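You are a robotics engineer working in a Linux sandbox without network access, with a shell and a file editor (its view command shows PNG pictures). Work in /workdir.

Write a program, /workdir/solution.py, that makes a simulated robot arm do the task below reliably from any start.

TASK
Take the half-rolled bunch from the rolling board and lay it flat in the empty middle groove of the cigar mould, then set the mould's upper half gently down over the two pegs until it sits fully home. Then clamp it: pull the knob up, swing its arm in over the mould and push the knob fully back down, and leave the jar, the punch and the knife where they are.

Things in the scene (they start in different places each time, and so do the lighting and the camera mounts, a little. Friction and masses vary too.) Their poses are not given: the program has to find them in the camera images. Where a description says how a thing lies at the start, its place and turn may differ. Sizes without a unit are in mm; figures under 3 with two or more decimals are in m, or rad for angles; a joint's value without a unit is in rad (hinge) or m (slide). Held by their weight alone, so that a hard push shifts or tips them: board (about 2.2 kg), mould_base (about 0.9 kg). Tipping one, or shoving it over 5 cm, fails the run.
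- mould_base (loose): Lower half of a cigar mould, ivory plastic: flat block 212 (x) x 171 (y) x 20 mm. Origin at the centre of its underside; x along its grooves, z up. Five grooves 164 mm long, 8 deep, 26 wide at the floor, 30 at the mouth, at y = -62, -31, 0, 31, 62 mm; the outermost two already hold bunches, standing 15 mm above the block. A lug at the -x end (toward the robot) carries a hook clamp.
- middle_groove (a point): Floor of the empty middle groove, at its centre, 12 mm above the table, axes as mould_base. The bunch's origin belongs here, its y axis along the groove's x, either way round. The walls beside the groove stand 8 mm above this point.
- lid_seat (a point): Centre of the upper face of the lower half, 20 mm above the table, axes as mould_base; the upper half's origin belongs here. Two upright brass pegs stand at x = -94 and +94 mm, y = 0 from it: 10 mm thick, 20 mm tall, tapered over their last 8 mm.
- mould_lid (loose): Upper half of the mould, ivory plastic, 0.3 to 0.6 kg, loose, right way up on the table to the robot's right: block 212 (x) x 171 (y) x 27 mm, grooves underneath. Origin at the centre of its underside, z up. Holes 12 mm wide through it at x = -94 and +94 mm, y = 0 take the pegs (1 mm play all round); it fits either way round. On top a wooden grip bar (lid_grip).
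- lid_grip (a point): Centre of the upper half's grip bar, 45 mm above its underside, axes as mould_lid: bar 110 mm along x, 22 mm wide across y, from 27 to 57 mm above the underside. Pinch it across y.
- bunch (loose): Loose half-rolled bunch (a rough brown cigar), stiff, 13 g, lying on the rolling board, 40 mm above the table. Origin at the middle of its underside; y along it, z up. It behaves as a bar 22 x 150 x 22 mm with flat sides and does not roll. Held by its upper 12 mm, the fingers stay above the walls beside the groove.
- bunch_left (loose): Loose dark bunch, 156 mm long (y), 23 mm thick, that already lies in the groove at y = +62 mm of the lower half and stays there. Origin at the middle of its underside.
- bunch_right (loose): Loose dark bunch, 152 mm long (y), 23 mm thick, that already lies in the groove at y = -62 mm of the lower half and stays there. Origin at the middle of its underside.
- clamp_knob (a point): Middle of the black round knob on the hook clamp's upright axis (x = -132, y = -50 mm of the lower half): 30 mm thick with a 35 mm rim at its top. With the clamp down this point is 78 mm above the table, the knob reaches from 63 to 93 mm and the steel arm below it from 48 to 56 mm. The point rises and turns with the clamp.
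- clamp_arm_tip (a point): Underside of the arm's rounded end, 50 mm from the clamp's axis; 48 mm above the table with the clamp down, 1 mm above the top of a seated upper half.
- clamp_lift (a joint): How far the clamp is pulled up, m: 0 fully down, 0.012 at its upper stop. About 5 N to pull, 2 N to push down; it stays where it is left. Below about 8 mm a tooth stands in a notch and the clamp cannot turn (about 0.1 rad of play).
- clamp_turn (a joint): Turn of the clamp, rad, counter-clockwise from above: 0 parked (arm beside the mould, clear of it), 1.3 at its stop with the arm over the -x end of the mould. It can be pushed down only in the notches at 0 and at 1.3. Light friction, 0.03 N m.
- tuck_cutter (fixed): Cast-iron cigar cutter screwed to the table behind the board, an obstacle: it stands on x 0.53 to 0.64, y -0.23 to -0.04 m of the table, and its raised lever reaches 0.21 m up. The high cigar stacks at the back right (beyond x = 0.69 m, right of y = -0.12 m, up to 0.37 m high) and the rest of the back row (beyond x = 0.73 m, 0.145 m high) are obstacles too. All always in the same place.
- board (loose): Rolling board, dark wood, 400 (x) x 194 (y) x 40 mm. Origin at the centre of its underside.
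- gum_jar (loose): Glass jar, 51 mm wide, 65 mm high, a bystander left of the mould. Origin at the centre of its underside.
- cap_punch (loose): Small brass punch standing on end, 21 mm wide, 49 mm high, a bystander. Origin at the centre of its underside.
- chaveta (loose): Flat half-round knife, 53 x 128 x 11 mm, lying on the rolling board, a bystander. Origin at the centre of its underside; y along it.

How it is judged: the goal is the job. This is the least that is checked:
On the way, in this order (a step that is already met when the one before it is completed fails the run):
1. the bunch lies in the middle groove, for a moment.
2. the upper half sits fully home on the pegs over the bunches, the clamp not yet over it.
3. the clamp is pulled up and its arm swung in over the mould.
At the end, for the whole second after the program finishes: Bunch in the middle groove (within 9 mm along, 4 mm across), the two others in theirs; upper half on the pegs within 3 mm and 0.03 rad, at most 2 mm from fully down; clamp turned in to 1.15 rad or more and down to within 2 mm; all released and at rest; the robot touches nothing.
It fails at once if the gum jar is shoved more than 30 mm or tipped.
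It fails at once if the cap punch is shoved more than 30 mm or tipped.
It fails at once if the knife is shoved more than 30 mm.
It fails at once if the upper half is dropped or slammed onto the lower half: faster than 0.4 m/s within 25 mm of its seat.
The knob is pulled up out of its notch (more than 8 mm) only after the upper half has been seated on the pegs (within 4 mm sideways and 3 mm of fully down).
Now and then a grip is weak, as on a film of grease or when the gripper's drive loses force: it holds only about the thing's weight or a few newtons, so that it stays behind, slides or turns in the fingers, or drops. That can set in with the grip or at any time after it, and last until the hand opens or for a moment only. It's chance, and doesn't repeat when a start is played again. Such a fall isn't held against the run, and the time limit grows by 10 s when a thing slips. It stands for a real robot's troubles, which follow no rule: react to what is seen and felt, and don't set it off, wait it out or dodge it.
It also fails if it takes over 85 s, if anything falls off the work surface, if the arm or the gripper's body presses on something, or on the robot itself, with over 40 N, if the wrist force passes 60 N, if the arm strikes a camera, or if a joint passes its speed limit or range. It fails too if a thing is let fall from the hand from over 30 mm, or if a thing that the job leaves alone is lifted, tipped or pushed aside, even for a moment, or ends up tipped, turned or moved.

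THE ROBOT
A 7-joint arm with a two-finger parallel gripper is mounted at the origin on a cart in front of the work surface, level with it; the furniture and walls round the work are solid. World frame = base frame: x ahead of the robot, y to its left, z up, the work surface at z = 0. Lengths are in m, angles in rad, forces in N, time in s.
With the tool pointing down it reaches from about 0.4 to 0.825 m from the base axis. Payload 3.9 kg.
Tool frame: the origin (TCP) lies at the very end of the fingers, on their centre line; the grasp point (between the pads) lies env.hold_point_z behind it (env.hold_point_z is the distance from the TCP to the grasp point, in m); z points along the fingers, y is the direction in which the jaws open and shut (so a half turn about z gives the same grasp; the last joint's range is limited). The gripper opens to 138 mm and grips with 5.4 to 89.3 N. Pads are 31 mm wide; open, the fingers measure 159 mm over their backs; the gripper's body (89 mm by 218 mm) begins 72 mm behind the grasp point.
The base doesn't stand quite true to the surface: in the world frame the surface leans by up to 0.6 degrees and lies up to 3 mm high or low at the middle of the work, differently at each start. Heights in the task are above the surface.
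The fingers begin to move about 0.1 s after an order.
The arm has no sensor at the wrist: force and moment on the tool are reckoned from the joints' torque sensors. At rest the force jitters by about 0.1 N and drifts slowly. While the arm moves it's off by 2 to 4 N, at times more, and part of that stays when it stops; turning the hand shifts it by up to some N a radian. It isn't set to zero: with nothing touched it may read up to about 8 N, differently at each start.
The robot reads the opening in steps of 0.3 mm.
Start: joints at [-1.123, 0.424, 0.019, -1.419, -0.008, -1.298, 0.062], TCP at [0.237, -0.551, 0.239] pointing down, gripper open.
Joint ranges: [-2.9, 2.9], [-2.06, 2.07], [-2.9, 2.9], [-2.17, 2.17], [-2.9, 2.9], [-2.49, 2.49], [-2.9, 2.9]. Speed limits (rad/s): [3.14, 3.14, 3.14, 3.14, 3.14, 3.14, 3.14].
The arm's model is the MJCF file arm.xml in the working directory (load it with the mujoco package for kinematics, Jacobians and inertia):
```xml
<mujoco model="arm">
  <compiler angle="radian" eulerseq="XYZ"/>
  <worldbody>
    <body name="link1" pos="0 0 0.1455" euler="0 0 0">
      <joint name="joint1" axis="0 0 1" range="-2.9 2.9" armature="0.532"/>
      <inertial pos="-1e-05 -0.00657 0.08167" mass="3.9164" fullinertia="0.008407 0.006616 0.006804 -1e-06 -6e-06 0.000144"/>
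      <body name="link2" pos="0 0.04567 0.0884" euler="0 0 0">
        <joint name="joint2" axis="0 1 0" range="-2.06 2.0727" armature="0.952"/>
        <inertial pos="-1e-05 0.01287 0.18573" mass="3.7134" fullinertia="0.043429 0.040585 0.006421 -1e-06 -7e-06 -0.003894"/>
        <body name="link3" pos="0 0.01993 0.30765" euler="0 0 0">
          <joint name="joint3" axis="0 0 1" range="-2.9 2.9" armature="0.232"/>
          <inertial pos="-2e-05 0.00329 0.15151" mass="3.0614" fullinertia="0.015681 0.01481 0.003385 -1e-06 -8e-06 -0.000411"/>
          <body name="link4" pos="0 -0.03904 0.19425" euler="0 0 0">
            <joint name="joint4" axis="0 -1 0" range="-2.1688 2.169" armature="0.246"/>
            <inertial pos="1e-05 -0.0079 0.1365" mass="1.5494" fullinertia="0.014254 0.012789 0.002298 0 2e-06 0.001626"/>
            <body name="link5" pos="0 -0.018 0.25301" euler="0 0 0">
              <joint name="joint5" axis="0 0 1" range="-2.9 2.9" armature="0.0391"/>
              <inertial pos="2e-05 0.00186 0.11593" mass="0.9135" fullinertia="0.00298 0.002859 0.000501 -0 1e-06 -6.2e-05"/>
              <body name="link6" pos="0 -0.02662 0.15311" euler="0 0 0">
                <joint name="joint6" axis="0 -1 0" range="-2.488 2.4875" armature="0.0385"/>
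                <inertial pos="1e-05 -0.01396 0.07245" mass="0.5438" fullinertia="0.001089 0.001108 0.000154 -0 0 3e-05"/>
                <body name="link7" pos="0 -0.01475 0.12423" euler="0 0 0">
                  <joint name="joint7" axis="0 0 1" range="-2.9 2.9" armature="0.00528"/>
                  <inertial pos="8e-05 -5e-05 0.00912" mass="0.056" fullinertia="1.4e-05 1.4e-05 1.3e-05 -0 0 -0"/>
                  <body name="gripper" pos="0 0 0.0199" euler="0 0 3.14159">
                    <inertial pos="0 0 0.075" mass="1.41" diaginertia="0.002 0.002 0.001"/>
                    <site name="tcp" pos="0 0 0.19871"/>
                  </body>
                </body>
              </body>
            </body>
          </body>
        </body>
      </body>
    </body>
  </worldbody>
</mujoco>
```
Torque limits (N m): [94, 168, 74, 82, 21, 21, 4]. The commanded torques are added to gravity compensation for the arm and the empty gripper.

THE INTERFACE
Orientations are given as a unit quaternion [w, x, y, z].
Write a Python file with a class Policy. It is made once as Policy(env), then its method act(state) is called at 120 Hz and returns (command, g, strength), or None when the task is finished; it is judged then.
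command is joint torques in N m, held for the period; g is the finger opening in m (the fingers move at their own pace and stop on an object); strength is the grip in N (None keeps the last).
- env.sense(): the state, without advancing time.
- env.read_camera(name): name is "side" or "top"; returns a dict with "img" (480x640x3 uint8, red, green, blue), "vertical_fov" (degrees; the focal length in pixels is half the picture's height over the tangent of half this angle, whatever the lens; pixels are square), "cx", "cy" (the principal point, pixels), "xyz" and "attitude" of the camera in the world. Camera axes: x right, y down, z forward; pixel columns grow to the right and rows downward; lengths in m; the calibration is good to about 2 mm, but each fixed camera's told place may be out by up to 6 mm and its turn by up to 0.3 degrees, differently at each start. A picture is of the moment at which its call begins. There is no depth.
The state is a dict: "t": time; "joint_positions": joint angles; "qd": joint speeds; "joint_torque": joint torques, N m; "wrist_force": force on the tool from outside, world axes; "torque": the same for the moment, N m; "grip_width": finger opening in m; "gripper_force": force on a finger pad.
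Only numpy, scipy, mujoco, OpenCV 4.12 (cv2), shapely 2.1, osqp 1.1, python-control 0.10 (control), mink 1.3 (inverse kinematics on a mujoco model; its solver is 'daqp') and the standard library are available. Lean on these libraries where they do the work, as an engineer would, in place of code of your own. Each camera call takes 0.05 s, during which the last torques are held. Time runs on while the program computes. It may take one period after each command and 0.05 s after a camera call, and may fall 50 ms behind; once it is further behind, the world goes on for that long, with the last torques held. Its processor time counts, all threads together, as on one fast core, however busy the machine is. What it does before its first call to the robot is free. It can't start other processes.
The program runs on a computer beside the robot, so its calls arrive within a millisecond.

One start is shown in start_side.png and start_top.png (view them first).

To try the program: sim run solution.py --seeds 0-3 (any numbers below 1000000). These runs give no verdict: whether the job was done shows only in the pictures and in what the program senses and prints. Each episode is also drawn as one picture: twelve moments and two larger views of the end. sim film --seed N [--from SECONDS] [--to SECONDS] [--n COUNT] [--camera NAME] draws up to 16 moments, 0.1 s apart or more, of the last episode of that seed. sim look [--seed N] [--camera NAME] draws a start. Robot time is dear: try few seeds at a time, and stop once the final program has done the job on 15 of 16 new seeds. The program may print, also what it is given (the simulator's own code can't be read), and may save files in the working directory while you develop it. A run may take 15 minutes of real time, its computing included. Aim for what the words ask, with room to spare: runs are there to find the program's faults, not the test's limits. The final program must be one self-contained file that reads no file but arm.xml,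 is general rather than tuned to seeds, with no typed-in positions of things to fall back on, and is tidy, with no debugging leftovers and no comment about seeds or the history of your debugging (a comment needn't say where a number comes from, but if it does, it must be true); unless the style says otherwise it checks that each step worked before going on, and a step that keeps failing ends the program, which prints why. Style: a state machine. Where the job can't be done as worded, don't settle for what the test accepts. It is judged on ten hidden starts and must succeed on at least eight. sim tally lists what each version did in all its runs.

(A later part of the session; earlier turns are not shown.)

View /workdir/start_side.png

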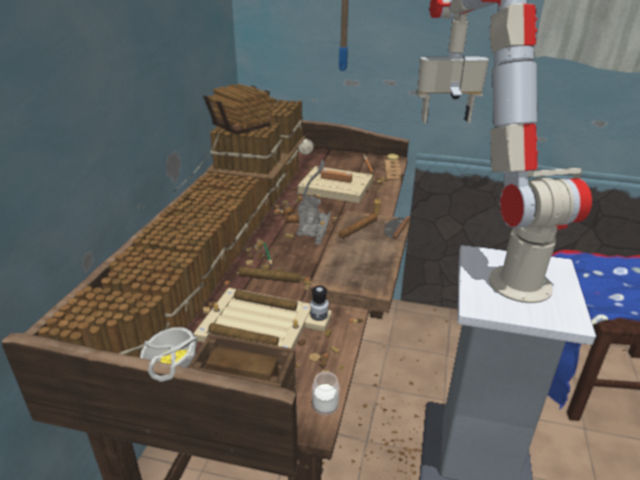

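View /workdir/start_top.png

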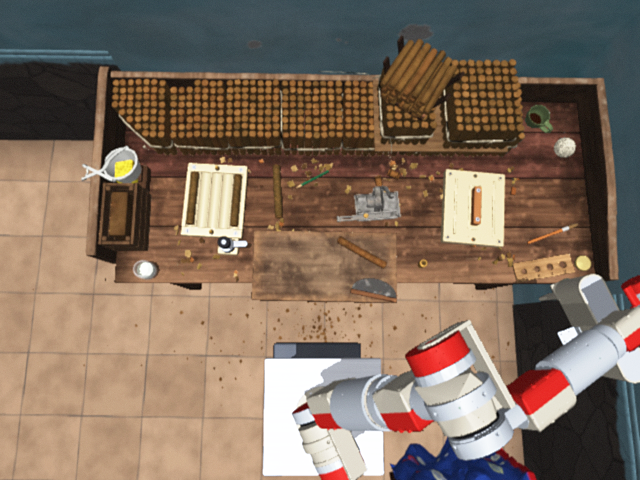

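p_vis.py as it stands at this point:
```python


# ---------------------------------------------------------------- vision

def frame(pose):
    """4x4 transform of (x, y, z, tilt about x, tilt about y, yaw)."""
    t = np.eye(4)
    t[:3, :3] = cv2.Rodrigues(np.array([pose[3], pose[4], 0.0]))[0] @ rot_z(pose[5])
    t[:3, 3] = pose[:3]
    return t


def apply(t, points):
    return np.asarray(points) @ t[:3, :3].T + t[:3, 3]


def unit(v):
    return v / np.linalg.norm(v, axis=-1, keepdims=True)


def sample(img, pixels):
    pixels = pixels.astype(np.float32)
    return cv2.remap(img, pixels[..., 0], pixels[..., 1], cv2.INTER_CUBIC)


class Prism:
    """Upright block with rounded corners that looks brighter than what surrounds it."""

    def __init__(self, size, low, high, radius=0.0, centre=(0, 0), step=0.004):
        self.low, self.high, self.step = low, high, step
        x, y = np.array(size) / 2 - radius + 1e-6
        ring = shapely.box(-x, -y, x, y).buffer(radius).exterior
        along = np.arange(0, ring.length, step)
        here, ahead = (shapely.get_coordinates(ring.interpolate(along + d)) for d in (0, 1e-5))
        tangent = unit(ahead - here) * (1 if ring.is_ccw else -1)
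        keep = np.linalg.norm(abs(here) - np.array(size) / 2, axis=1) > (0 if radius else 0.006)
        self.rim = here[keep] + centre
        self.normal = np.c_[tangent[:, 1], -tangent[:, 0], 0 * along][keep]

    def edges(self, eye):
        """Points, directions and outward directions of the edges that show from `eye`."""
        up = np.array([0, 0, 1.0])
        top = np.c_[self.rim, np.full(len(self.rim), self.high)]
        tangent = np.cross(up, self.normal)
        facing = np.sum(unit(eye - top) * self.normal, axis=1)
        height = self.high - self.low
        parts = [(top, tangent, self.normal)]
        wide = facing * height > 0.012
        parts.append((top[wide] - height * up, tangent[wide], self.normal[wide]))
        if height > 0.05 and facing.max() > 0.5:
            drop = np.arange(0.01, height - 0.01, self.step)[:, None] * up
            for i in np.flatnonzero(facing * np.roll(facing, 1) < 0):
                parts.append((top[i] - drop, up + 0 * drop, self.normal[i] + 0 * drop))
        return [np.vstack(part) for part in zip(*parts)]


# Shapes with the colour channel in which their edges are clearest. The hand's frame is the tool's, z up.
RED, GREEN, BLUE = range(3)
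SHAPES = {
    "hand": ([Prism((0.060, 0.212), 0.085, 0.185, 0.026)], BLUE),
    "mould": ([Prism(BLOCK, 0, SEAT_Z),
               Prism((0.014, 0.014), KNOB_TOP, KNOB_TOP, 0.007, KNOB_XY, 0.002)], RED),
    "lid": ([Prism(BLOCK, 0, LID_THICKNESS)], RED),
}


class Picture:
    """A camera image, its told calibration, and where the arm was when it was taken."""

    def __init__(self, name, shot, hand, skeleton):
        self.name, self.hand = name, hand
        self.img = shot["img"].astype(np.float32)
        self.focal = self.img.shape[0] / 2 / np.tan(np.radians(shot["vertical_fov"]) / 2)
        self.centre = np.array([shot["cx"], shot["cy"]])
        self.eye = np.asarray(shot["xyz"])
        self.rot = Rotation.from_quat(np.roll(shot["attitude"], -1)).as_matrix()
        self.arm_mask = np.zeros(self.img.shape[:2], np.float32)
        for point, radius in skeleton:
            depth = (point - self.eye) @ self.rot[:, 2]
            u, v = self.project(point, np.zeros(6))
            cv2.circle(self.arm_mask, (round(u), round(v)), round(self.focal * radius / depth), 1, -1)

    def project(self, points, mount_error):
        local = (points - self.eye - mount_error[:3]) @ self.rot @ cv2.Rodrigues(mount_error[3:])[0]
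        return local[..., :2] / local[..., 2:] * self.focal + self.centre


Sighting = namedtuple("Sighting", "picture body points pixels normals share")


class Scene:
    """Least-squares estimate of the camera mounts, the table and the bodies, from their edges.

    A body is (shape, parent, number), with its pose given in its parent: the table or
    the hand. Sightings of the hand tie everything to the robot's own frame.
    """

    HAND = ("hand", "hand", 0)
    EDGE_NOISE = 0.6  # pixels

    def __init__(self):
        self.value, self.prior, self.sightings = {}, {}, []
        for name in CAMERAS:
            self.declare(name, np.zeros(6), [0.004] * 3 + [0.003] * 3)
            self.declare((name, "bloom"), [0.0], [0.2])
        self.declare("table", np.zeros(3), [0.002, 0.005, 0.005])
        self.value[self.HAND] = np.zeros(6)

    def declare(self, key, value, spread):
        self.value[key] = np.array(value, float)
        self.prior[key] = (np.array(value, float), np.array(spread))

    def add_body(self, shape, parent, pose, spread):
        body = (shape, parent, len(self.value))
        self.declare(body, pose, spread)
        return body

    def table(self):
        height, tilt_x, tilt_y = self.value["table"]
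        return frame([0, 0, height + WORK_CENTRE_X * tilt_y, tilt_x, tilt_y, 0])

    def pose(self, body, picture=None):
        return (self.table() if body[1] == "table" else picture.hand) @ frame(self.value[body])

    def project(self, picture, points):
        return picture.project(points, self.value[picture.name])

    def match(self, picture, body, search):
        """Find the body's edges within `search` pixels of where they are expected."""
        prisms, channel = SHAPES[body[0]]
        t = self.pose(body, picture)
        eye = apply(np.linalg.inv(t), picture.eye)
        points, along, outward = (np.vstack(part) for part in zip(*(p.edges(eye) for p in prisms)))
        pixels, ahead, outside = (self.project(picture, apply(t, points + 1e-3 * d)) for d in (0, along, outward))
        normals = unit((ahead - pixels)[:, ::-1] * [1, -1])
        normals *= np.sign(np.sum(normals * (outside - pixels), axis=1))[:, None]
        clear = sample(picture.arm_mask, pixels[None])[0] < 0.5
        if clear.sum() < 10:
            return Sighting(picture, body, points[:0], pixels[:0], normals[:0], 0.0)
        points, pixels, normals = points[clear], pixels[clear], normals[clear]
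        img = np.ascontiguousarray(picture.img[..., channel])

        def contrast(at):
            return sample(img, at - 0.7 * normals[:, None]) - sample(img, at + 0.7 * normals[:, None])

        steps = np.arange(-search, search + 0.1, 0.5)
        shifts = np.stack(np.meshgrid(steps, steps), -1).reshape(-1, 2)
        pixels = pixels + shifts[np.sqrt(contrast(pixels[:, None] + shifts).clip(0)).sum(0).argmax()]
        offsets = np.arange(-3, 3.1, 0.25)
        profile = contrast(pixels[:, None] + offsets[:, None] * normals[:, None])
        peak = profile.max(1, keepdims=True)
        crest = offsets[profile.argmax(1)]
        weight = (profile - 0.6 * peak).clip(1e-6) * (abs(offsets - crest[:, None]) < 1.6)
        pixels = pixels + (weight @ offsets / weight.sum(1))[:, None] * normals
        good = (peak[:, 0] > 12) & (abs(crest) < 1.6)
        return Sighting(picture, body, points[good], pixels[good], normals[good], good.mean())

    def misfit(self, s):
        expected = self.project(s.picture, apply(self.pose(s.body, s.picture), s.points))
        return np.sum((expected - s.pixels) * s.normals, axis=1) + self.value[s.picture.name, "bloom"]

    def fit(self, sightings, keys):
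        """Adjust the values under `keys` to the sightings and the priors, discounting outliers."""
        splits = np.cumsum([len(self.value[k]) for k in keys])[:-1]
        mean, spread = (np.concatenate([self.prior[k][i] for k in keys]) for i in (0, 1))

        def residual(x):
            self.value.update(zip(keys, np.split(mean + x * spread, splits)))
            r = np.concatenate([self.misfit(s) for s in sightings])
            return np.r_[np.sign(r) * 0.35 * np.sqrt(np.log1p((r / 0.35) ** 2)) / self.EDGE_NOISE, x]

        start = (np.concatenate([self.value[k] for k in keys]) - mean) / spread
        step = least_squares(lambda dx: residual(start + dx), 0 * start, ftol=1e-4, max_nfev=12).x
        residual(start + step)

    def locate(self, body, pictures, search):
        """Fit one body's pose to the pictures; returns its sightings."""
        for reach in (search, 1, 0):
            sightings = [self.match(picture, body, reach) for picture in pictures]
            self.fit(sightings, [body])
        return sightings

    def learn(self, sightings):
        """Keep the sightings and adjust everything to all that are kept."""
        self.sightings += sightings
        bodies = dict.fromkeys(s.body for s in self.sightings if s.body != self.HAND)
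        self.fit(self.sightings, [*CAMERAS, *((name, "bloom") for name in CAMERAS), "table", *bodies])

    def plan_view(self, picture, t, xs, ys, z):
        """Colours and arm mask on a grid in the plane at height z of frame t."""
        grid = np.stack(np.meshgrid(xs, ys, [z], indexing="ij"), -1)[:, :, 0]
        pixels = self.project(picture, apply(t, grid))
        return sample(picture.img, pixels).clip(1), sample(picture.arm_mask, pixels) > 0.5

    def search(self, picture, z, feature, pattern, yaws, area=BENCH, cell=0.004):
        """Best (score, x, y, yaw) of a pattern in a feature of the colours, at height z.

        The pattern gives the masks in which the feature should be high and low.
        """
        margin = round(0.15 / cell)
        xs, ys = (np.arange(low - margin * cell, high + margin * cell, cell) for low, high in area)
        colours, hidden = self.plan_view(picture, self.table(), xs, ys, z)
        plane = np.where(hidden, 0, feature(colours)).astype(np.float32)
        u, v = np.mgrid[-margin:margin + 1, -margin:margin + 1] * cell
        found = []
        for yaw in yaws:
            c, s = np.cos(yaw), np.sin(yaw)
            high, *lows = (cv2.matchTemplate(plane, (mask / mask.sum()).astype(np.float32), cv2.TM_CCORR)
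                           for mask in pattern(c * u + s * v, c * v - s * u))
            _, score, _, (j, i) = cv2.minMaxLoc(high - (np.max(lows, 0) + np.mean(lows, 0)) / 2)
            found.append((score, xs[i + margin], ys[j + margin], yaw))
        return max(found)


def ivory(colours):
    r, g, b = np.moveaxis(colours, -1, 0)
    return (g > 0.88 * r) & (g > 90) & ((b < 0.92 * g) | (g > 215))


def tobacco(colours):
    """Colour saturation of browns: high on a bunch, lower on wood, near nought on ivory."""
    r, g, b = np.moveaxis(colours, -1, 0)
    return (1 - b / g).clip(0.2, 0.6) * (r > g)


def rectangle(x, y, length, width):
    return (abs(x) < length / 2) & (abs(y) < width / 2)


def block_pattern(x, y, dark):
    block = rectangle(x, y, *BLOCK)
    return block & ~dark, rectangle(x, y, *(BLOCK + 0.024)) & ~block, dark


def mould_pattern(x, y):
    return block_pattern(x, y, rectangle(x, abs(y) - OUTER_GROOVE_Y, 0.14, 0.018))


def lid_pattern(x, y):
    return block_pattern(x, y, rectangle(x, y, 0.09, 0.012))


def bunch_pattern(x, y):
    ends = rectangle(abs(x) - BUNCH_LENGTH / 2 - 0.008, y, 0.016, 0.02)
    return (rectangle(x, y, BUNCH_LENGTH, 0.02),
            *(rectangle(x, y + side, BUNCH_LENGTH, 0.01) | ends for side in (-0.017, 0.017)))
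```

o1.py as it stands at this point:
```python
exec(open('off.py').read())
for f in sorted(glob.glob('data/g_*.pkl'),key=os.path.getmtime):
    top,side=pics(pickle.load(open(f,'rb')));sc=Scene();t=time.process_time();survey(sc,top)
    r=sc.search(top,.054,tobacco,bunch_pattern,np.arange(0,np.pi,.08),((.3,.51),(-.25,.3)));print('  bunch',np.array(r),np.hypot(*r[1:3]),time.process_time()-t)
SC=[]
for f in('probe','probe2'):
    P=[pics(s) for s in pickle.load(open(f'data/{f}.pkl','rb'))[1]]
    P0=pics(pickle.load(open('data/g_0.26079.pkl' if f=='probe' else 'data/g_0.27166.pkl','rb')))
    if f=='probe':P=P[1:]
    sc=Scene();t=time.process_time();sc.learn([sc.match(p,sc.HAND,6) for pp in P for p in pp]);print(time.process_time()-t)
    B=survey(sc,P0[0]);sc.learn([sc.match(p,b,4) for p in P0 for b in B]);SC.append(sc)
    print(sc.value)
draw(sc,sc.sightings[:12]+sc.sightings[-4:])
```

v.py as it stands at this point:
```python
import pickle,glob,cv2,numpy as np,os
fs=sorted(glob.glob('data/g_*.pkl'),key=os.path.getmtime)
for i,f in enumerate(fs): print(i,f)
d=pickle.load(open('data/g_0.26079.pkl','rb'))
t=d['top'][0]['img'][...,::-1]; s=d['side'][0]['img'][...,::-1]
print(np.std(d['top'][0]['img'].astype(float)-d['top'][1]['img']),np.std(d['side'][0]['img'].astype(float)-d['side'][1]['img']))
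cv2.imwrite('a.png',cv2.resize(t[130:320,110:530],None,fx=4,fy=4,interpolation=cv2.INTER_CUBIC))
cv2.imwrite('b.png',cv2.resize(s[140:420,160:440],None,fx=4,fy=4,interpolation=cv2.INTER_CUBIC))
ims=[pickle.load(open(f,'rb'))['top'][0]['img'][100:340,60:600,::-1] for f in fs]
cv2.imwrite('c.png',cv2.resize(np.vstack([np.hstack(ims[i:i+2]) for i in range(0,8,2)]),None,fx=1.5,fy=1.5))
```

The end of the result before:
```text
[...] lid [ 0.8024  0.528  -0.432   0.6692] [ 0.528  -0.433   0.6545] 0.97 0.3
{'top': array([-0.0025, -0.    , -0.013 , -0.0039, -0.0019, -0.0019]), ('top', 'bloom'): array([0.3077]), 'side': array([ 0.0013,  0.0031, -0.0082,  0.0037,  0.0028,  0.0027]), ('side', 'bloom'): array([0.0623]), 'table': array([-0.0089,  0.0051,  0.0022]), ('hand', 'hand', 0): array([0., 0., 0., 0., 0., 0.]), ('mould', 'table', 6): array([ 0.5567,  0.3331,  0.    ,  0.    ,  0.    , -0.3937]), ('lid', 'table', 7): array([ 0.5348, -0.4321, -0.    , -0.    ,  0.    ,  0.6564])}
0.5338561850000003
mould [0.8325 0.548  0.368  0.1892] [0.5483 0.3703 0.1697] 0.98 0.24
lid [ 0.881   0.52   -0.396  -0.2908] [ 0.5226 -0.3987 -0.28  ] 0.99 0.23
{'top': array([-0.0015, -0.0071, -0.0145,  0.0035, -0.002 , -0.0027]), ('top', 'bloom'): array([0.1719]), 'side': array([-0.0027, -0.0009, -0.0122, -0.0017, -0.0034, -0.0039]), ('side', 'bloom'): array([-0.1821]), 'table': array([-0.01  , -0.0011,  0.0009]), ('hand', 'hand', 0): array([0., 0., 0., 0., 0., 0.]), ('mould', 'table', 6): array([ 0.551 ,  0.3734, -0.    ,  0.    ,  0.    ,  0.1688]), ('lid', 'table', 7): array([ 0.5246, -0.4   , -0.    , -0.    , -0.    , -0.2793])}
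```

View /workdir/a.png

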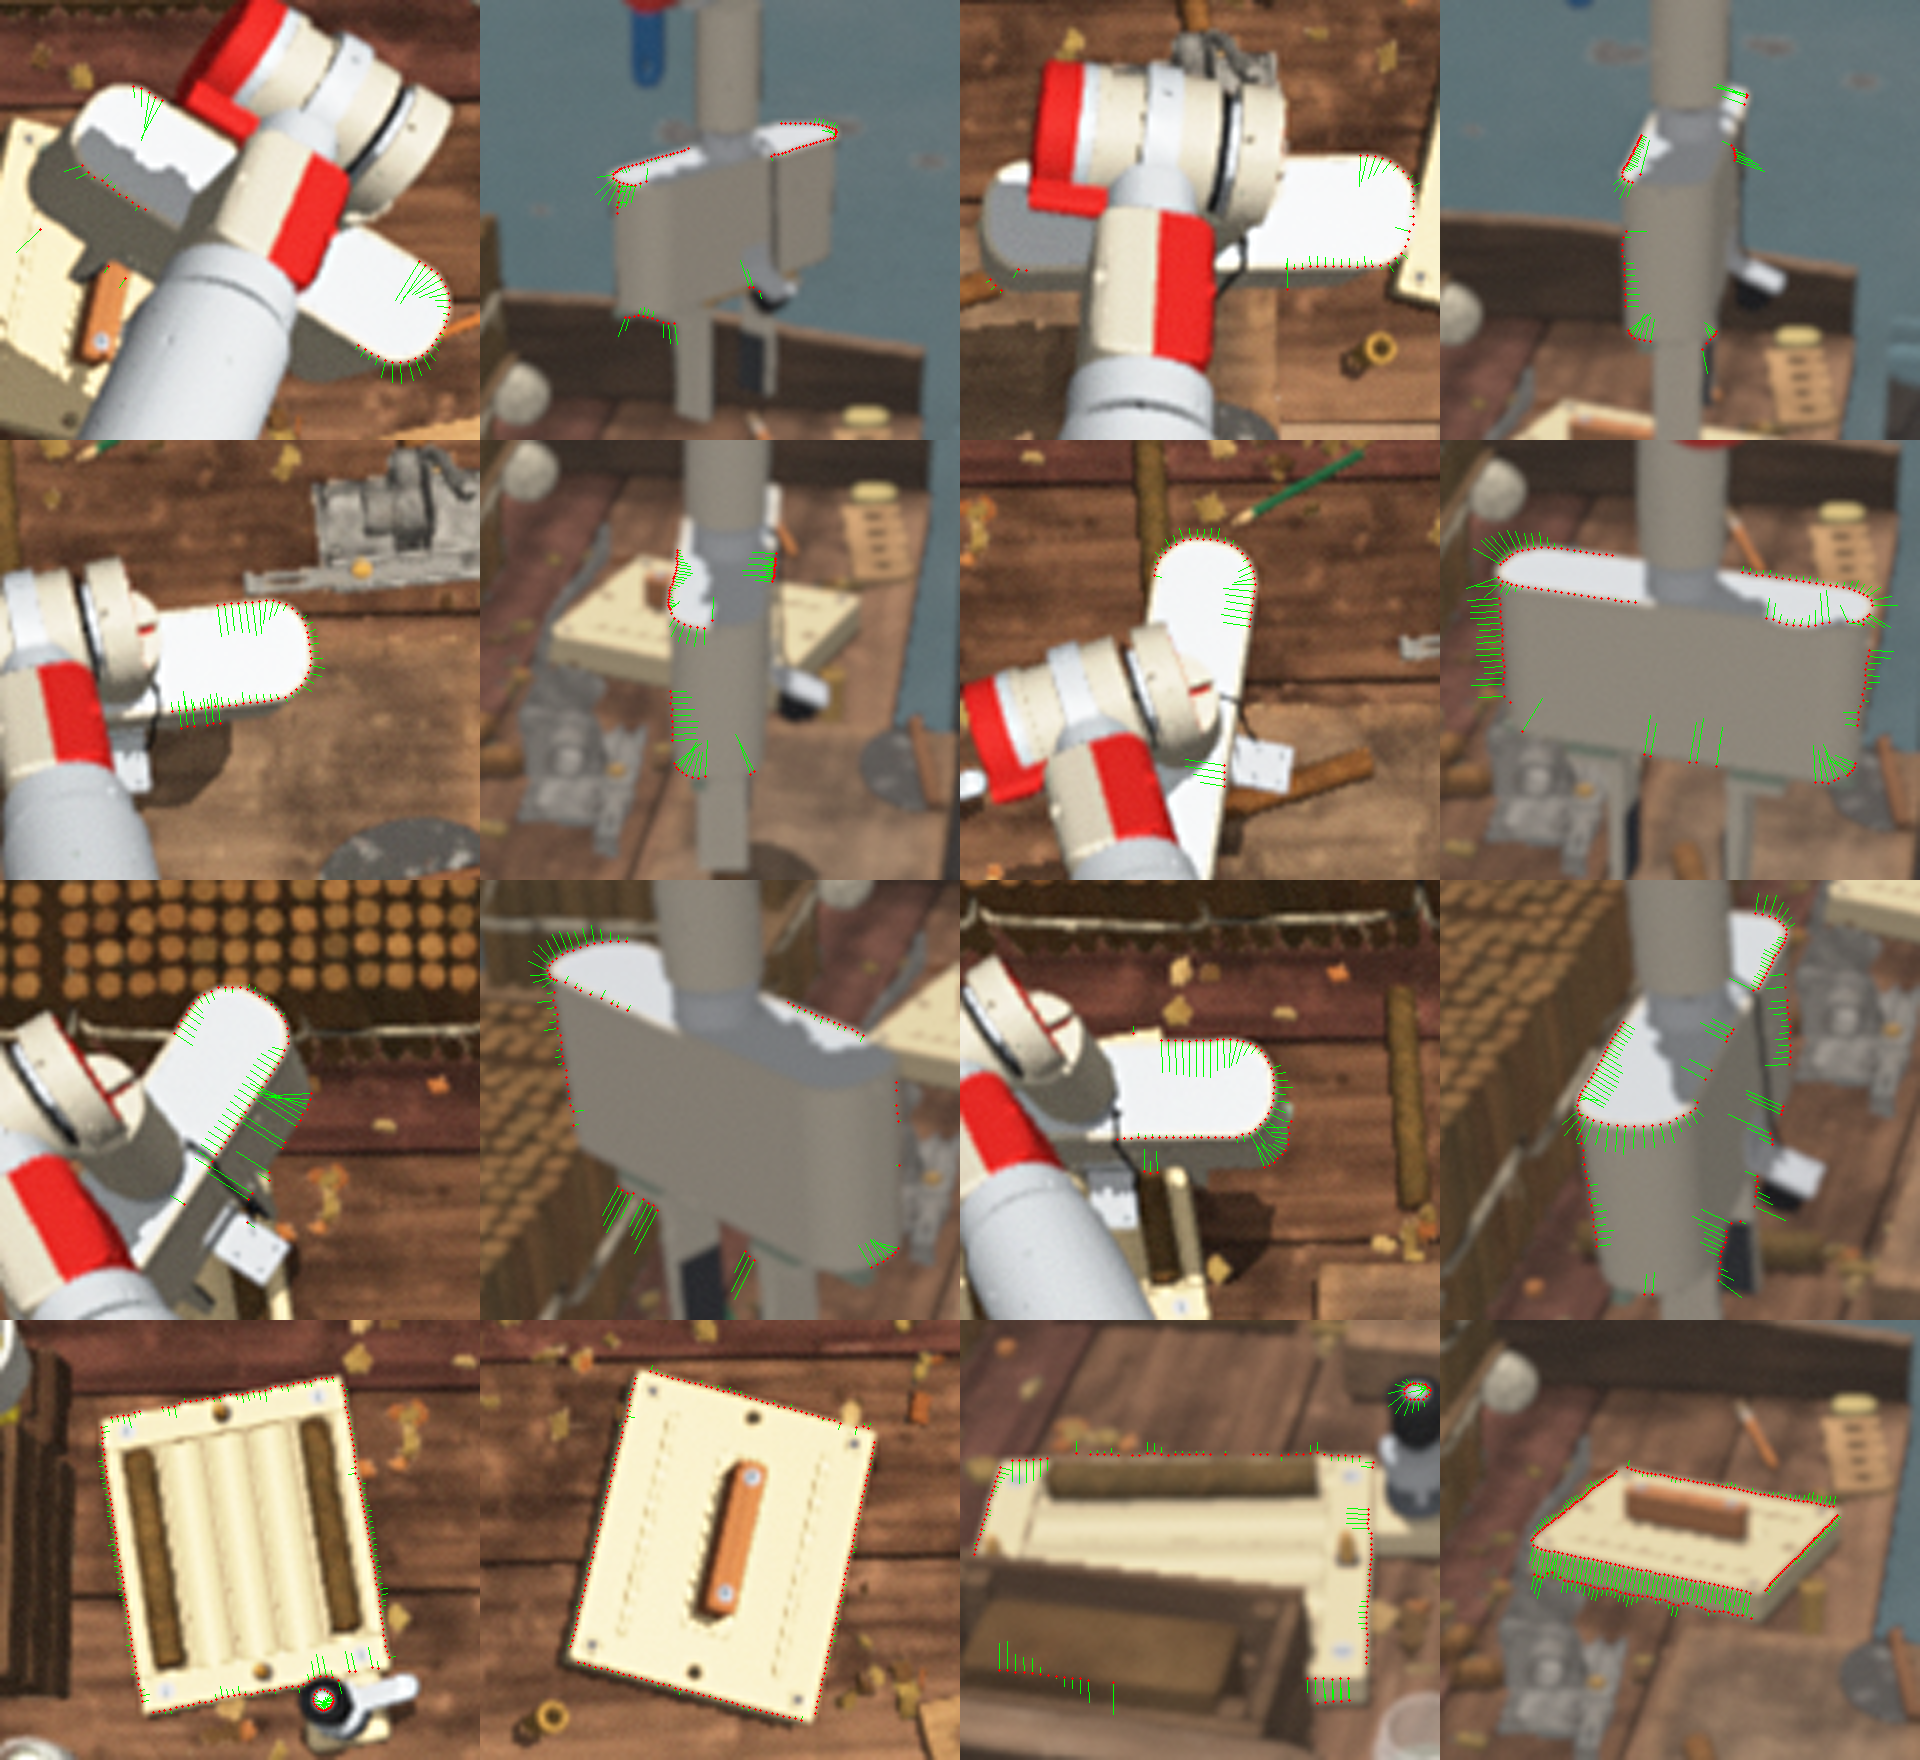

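```bash
cd /workdir; python - <<'E'
s=open('p_vis.py').read()
a=s.index('class Prism');b=s.index('class Picture')
s=s[:a]+'''def outline(size, z, radius=0.0, centre=(0, 0), step=0.004):
    """Rows of (point, outward normal) round a level rectangle with rounded corners."""
    half = np.array(size) / 2
    x, y = half - radius + 1e-6
    ring = shapely.box(-x, -y, x, y).buffer(radius).exterior
    along = np.arange(0, ring.length - step / 2, step)
    here, ahead = (shapely.get_coordinates(ring.interpolate(along + d)) for d in (0, 1e-5))
    tangent = unit(ahead - here) * (1 if ring.is_ccw else -1)
    rows = np.c_[here + centre, z + 0 * along, tangent[:, 1], -tangent[:, 0], 0 * along]
    return rows if radius else rows[np.linalg.norm(abs(here) - half, axis=1) > 0.006]


# Bright upper faces, each with the colour channel that shows its edge best. The top of
# the gripper's body and the cap on the knob were measured in camera pictures.
RED, BLUE = 0, 2
SHAPES = {
    "hand": (outline((0.062, 0.21), 0.195, 0.026), BLUE),
    "mould": (np.vstack([outline(BLOCK, SEAT_Z), outline((0.014, 0.014), KNOB_TOP, 0.007, KNOB_XY, 0.002)]), RED),
    "lid": (outline(BLOCK, LID_THICKNESS), RED),
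}


'''+s[b:]
a=s.index('        prisms, channel');b=s.index('        pixels, ahead, outside')
s=s[:a]+'''        rim, channel = SHAPES[body[0]]
        t = self.pose(body, picture)
        points, outward = rim[:, :3], rim[:, 3:]
        along = np.cross([0, 0, 1], outward)
'''+s[b:]
open('p_vis.py','w').write(s)
E
cat > o2.py <<'E'
exec(open('off.py').read())
import sys
sets=[]
for f in('probe','probe2'):
    P=[pics(s) for s in pickle.load(open(f'data/{f}.pkl','rb'))[1]]
    P0=pics(pickle.load(open('data/g_0.26079.pkl' if f=='probe' else 'data/g_0.27166.pkl','rb')))
    if f=='probe':P=[p[:1] for p in P[1:]]
    sets.append((P0,P))
for f in glob.glob('data/run_*.pkl')[:8]:
    S=pickle.load(open(f,'rb'))['shots'];sets.append((pics(S[0]),[pics(s) for s in S[1:6]]))
if len(sets)>4: sets=sets[1:]
g=np.array([.062,.21,.026,.195,0,0,.014,.093,0,0,0,0.]) # W L r z cx cy capD capZ mould_shrink lid_shrink k1 k2
if os.path.exists('g.npy'): g=np.load('g.npy')
dg=np.zeros(12);USEK=len(sys.argv)>1
def setshape():
    SHAPES['hand']=(outline(g[:2],g[3],min(g[2],g[0]/2),g[4:6]),BLUE)
    SHAPES['mould']=(np.vstack([outline(BLOCK+g[8],SEAT_Z),outline((g[6],g[6]),g[7],g[6]/2,KNOB_XY,.002)]),RED);SHAPES['lid']=(outline(BLOCK+g[9],LID_THICKNESS),RED)
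def project(self,points,e):
    l=(points-self.eye-e[:3])@self.rot@cv2.Rodrigues(e[3:])[0];u=l[...,:2]/l[...,2:];k=(g+dg)[10+(self.name=='side')]*USEK*20
    return u*(1+k*(u*u).sum(-1,keepdims=True))*self.focal+self.centre
Picture.project=project
def deform(s):
    P=s.points.copy()
    if s.body[0]=='hand':
        c=P[:,:2]-g[4:6];h=g[:2]/2-min(g[2],g[0]/2);n=unit(c-np.clip(c,-h,h));sg=np.sign(c)
        P[:,:2]+=sg*dg[:2]/2+(n-sg)*dg[2]+dg[4:6];P[:,2]+=dg[3]
    else:
        k=P[:,2]>.05;P[k,:2]+=unit(P[k,:2]-KNOB_XY)*dg[6]/2;P[k,2]+=dg[7];P[~k,:2]+=np.sign(P[~k,:2])*dg[8+(s.body[0]=='lid')]/2
    return s._replace(points=P)
import io,contextlib
for it in range(3 if len(sets)<4 else 1):
    setshape();SC=[]
    for P0,P in sets:
        sc=Scene()
        for r in(6,0):
            sc.sightings=[];sc.learn([sc.match(p,sc.HAND,r) for pp in P for p in pp])
        with contextlib.redirect_stdout(io.StringIO()):B=survey(sc,P0[0])
        sc.learn([sc.match(p,b,4) for p in P0 for b in B]);SC.append(sc)
    K=[(sc,k) for sc in SC for k in sc.prior];sp=np.cumsum([len(sc.value[k]) for sc,k in K])
    mean,sd=(np.concatenate([sc.prior[k][i] for sc,k in K]) for i in(0,1));x0=np.r_[(np.concatenate([sc.value[k] for sc,k in K])-mean)/sd,np.zeros(12)]
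    def res(x):
        x=x+x0
        for (sc,k),v in zip(K,np.split(mean+x[:-12]*sd,sp)):sc.value[k]=v
        dg[:]=x[-12:]*.02
        r=np.concatenate([sc.misfit(deform(s)) for sc in SC for s in sc.sightings])
        return np.r_[np.sign(r)*.35*np.sqrt(np.log1p((r/.35)**2))/.6,x]
    o=least_squares(res,0*x0,max_nfev=15);res(o.x);g+=dg;dg[:]=0;print(g*1e3,o.cost,len(o.fun),np.sqrt(np.diag(np.linalg.inv(o.jac.T@o.jac)))[-12:]*20)
for sc in SC:print([sc.value[k]*1e3 for k in list(sc.prior)[:5]])
if not USEK:np.save('g.npy',g)
setshape();draw(sc,[sc.match(s.picture,s.body,0) for s in sc.sightings[:12]+sc.sightings[-4:]])
E
python o2.py k; python o2.py
cat > o3.py <<'E'
exec(open('off.py').read())
R=[]
for f,b in zip(sorted(glob.glob('data/g_*.pkl'),key=os.path.getmtime),[(.424,-.07),(.432,.058),(.46,.074),(.452,.05),(.44,.026),(.45,0),(.4,.15),(.456,-.058)]):
    top,side=pics(pickle.load(open(f,'rb')));sc=Scene();c,_=sc.plan_view(top,np.eye(4),np.arange(.72,.28,-.002),np.arange(.5,-.3,-.002),.054)
    print(sc.plan_view(top,np.eye(4),b[0]+np.arange(-2,3)*.002,b[1]+np.arange(-2,3)*.002,.054)[0].mean((0,1)))
    R.append(np.hstack([c[...,::-1],*[np.repeat(x[...,None],3,2) for x in((tobacco(c)-.2)*600,(c[...,1]/c[...,0]-.5)*600,(c[...,1]-c[...,2])*4)]]))
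cv2.imwrite('b.png',np.vstack(R).clip(0,255).astype(np.uint8))
E
python o3.py
```

View /workdir/a.png

View /workdir/b.png

```text
[ 55.8825 217.095   24.1618 198.311   -0.0579  -0.289   12.7613  92.956    1.2462   1.7683   0.0156  -1.3875] 113.934148223982 2244 [0.3887 0.6163 0.5237 1.4442 0.2524 0.2362 0.4999 0.4741 0.4826 0.5682 0.2574 0.7628]
[ 55.7783 217.9989  23.638  198.5593  -0.085   -0.0957  12.7518  93.107    1.2253   1.7637   0.0687  -1.1075] 112.50886687854774 2435 [0.3567 0.4859 0.4694 1.4087 0.1604 0.1652 0.5089 0.4883 0.4652 0.5462 0.2244 0.7144]
[ 55.7357 217.9877  23.6465 198.5701  -0.0652  -0.0642  12.7104  93.0354   1.1659   1.7237   0.0496  -1.0705] 114.28312326528072 2446 [0.3556 0.4785 0.4621 1.4087 0.158  0.1646 0.5085 0.4925 0.4664 0.5456 0.2243 0.7154]
[array([-2.9099,  0.7157, -1.2334, -1.2789,  0.6634, -3.3   ]), array([258.6673]), array([ 0.3959,  1.3582,  6.3963,  0.8669, -0.0148,  2.5632]), array([185.4794]), array([-0.9645,  7.2313,  3.6837])]
[array([ 1.1598, -2.555 ,  1.7924,  2.0901,  3.384 , -0.6729]), array([166.8012]), array([-2.0415,  1.2446,  1.2886, -1.3395, -2.4102, -0.3563]), array([188.3522]), array([-1.0712, -0.8134,  7.3295])]
[ 55.8543 217.1819  24.1118 198.0431  -0.1244  -0.2106  12.7651  92.7852   1.2016   1.6424   0.       0.    ] 115.09698392627777 2244 [ 0.3866  0.6135  0.5222  1.4149  0.2483  0.2297  0.4986  0.4595  0.4745  0.5546 20.     20.    ]
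[ 55.7331 218.0271  23.6221 198.401   -0.1043  -0.0478  12.7309  92.9594   1.1669   1.6362   0.       0.    ] 112.6552229800431 2435 [ 0.3534  0.4852  0.4694  1.3861  0.161   0.162   0.5073  0.4761  0.4531  0.5317 20.     20.    ]
[ 55.6913 218.0007  23.6275 198.402   -0.0819  -0.0279  12.6942  92.9283   1.1092   1.5862   0.       0.    ] 113.36987981838486 2445 [ 0.3524  0.477   0.4613  1.3858  0.1576  0.1612  0.5073  0.478   0.4548  0.5312 20.     20.    ]
[array([-2.9613,  0.5217, -1.6672, -1.1738,  0.4707, -3.3372]), array([266.9183]), array([ 0.2847,  1.7795,  6.3848,  1.0625, -0.044 ,  2.5824]), array([188.4651]), array([-0.8369,  7.0163,  3.8918])]
[array([ 0.9421, -2.4245,  1.385 ,  2.3208,  3.483 , -0.7244]), array([173.6205]), array([-2.4041,  2.4483,  0.5597, -0.3264, -2.5603,  0.0002]), array([192.1636]), array([-0.8027, -1.9236,  7.1087])]
[156.1794 102.0539  55.9033]
[156.946   99.6175  52.0405]
[157.4893 101.4419  56.5727]
[160.153  100.1371  52.4519]
[158.3061  99.4725  51.89  ]
[149.6157  94.0416  49.8285]
[157.7652 102.8539  58.7539]
[148.9354  94.4291  49.9147]
```

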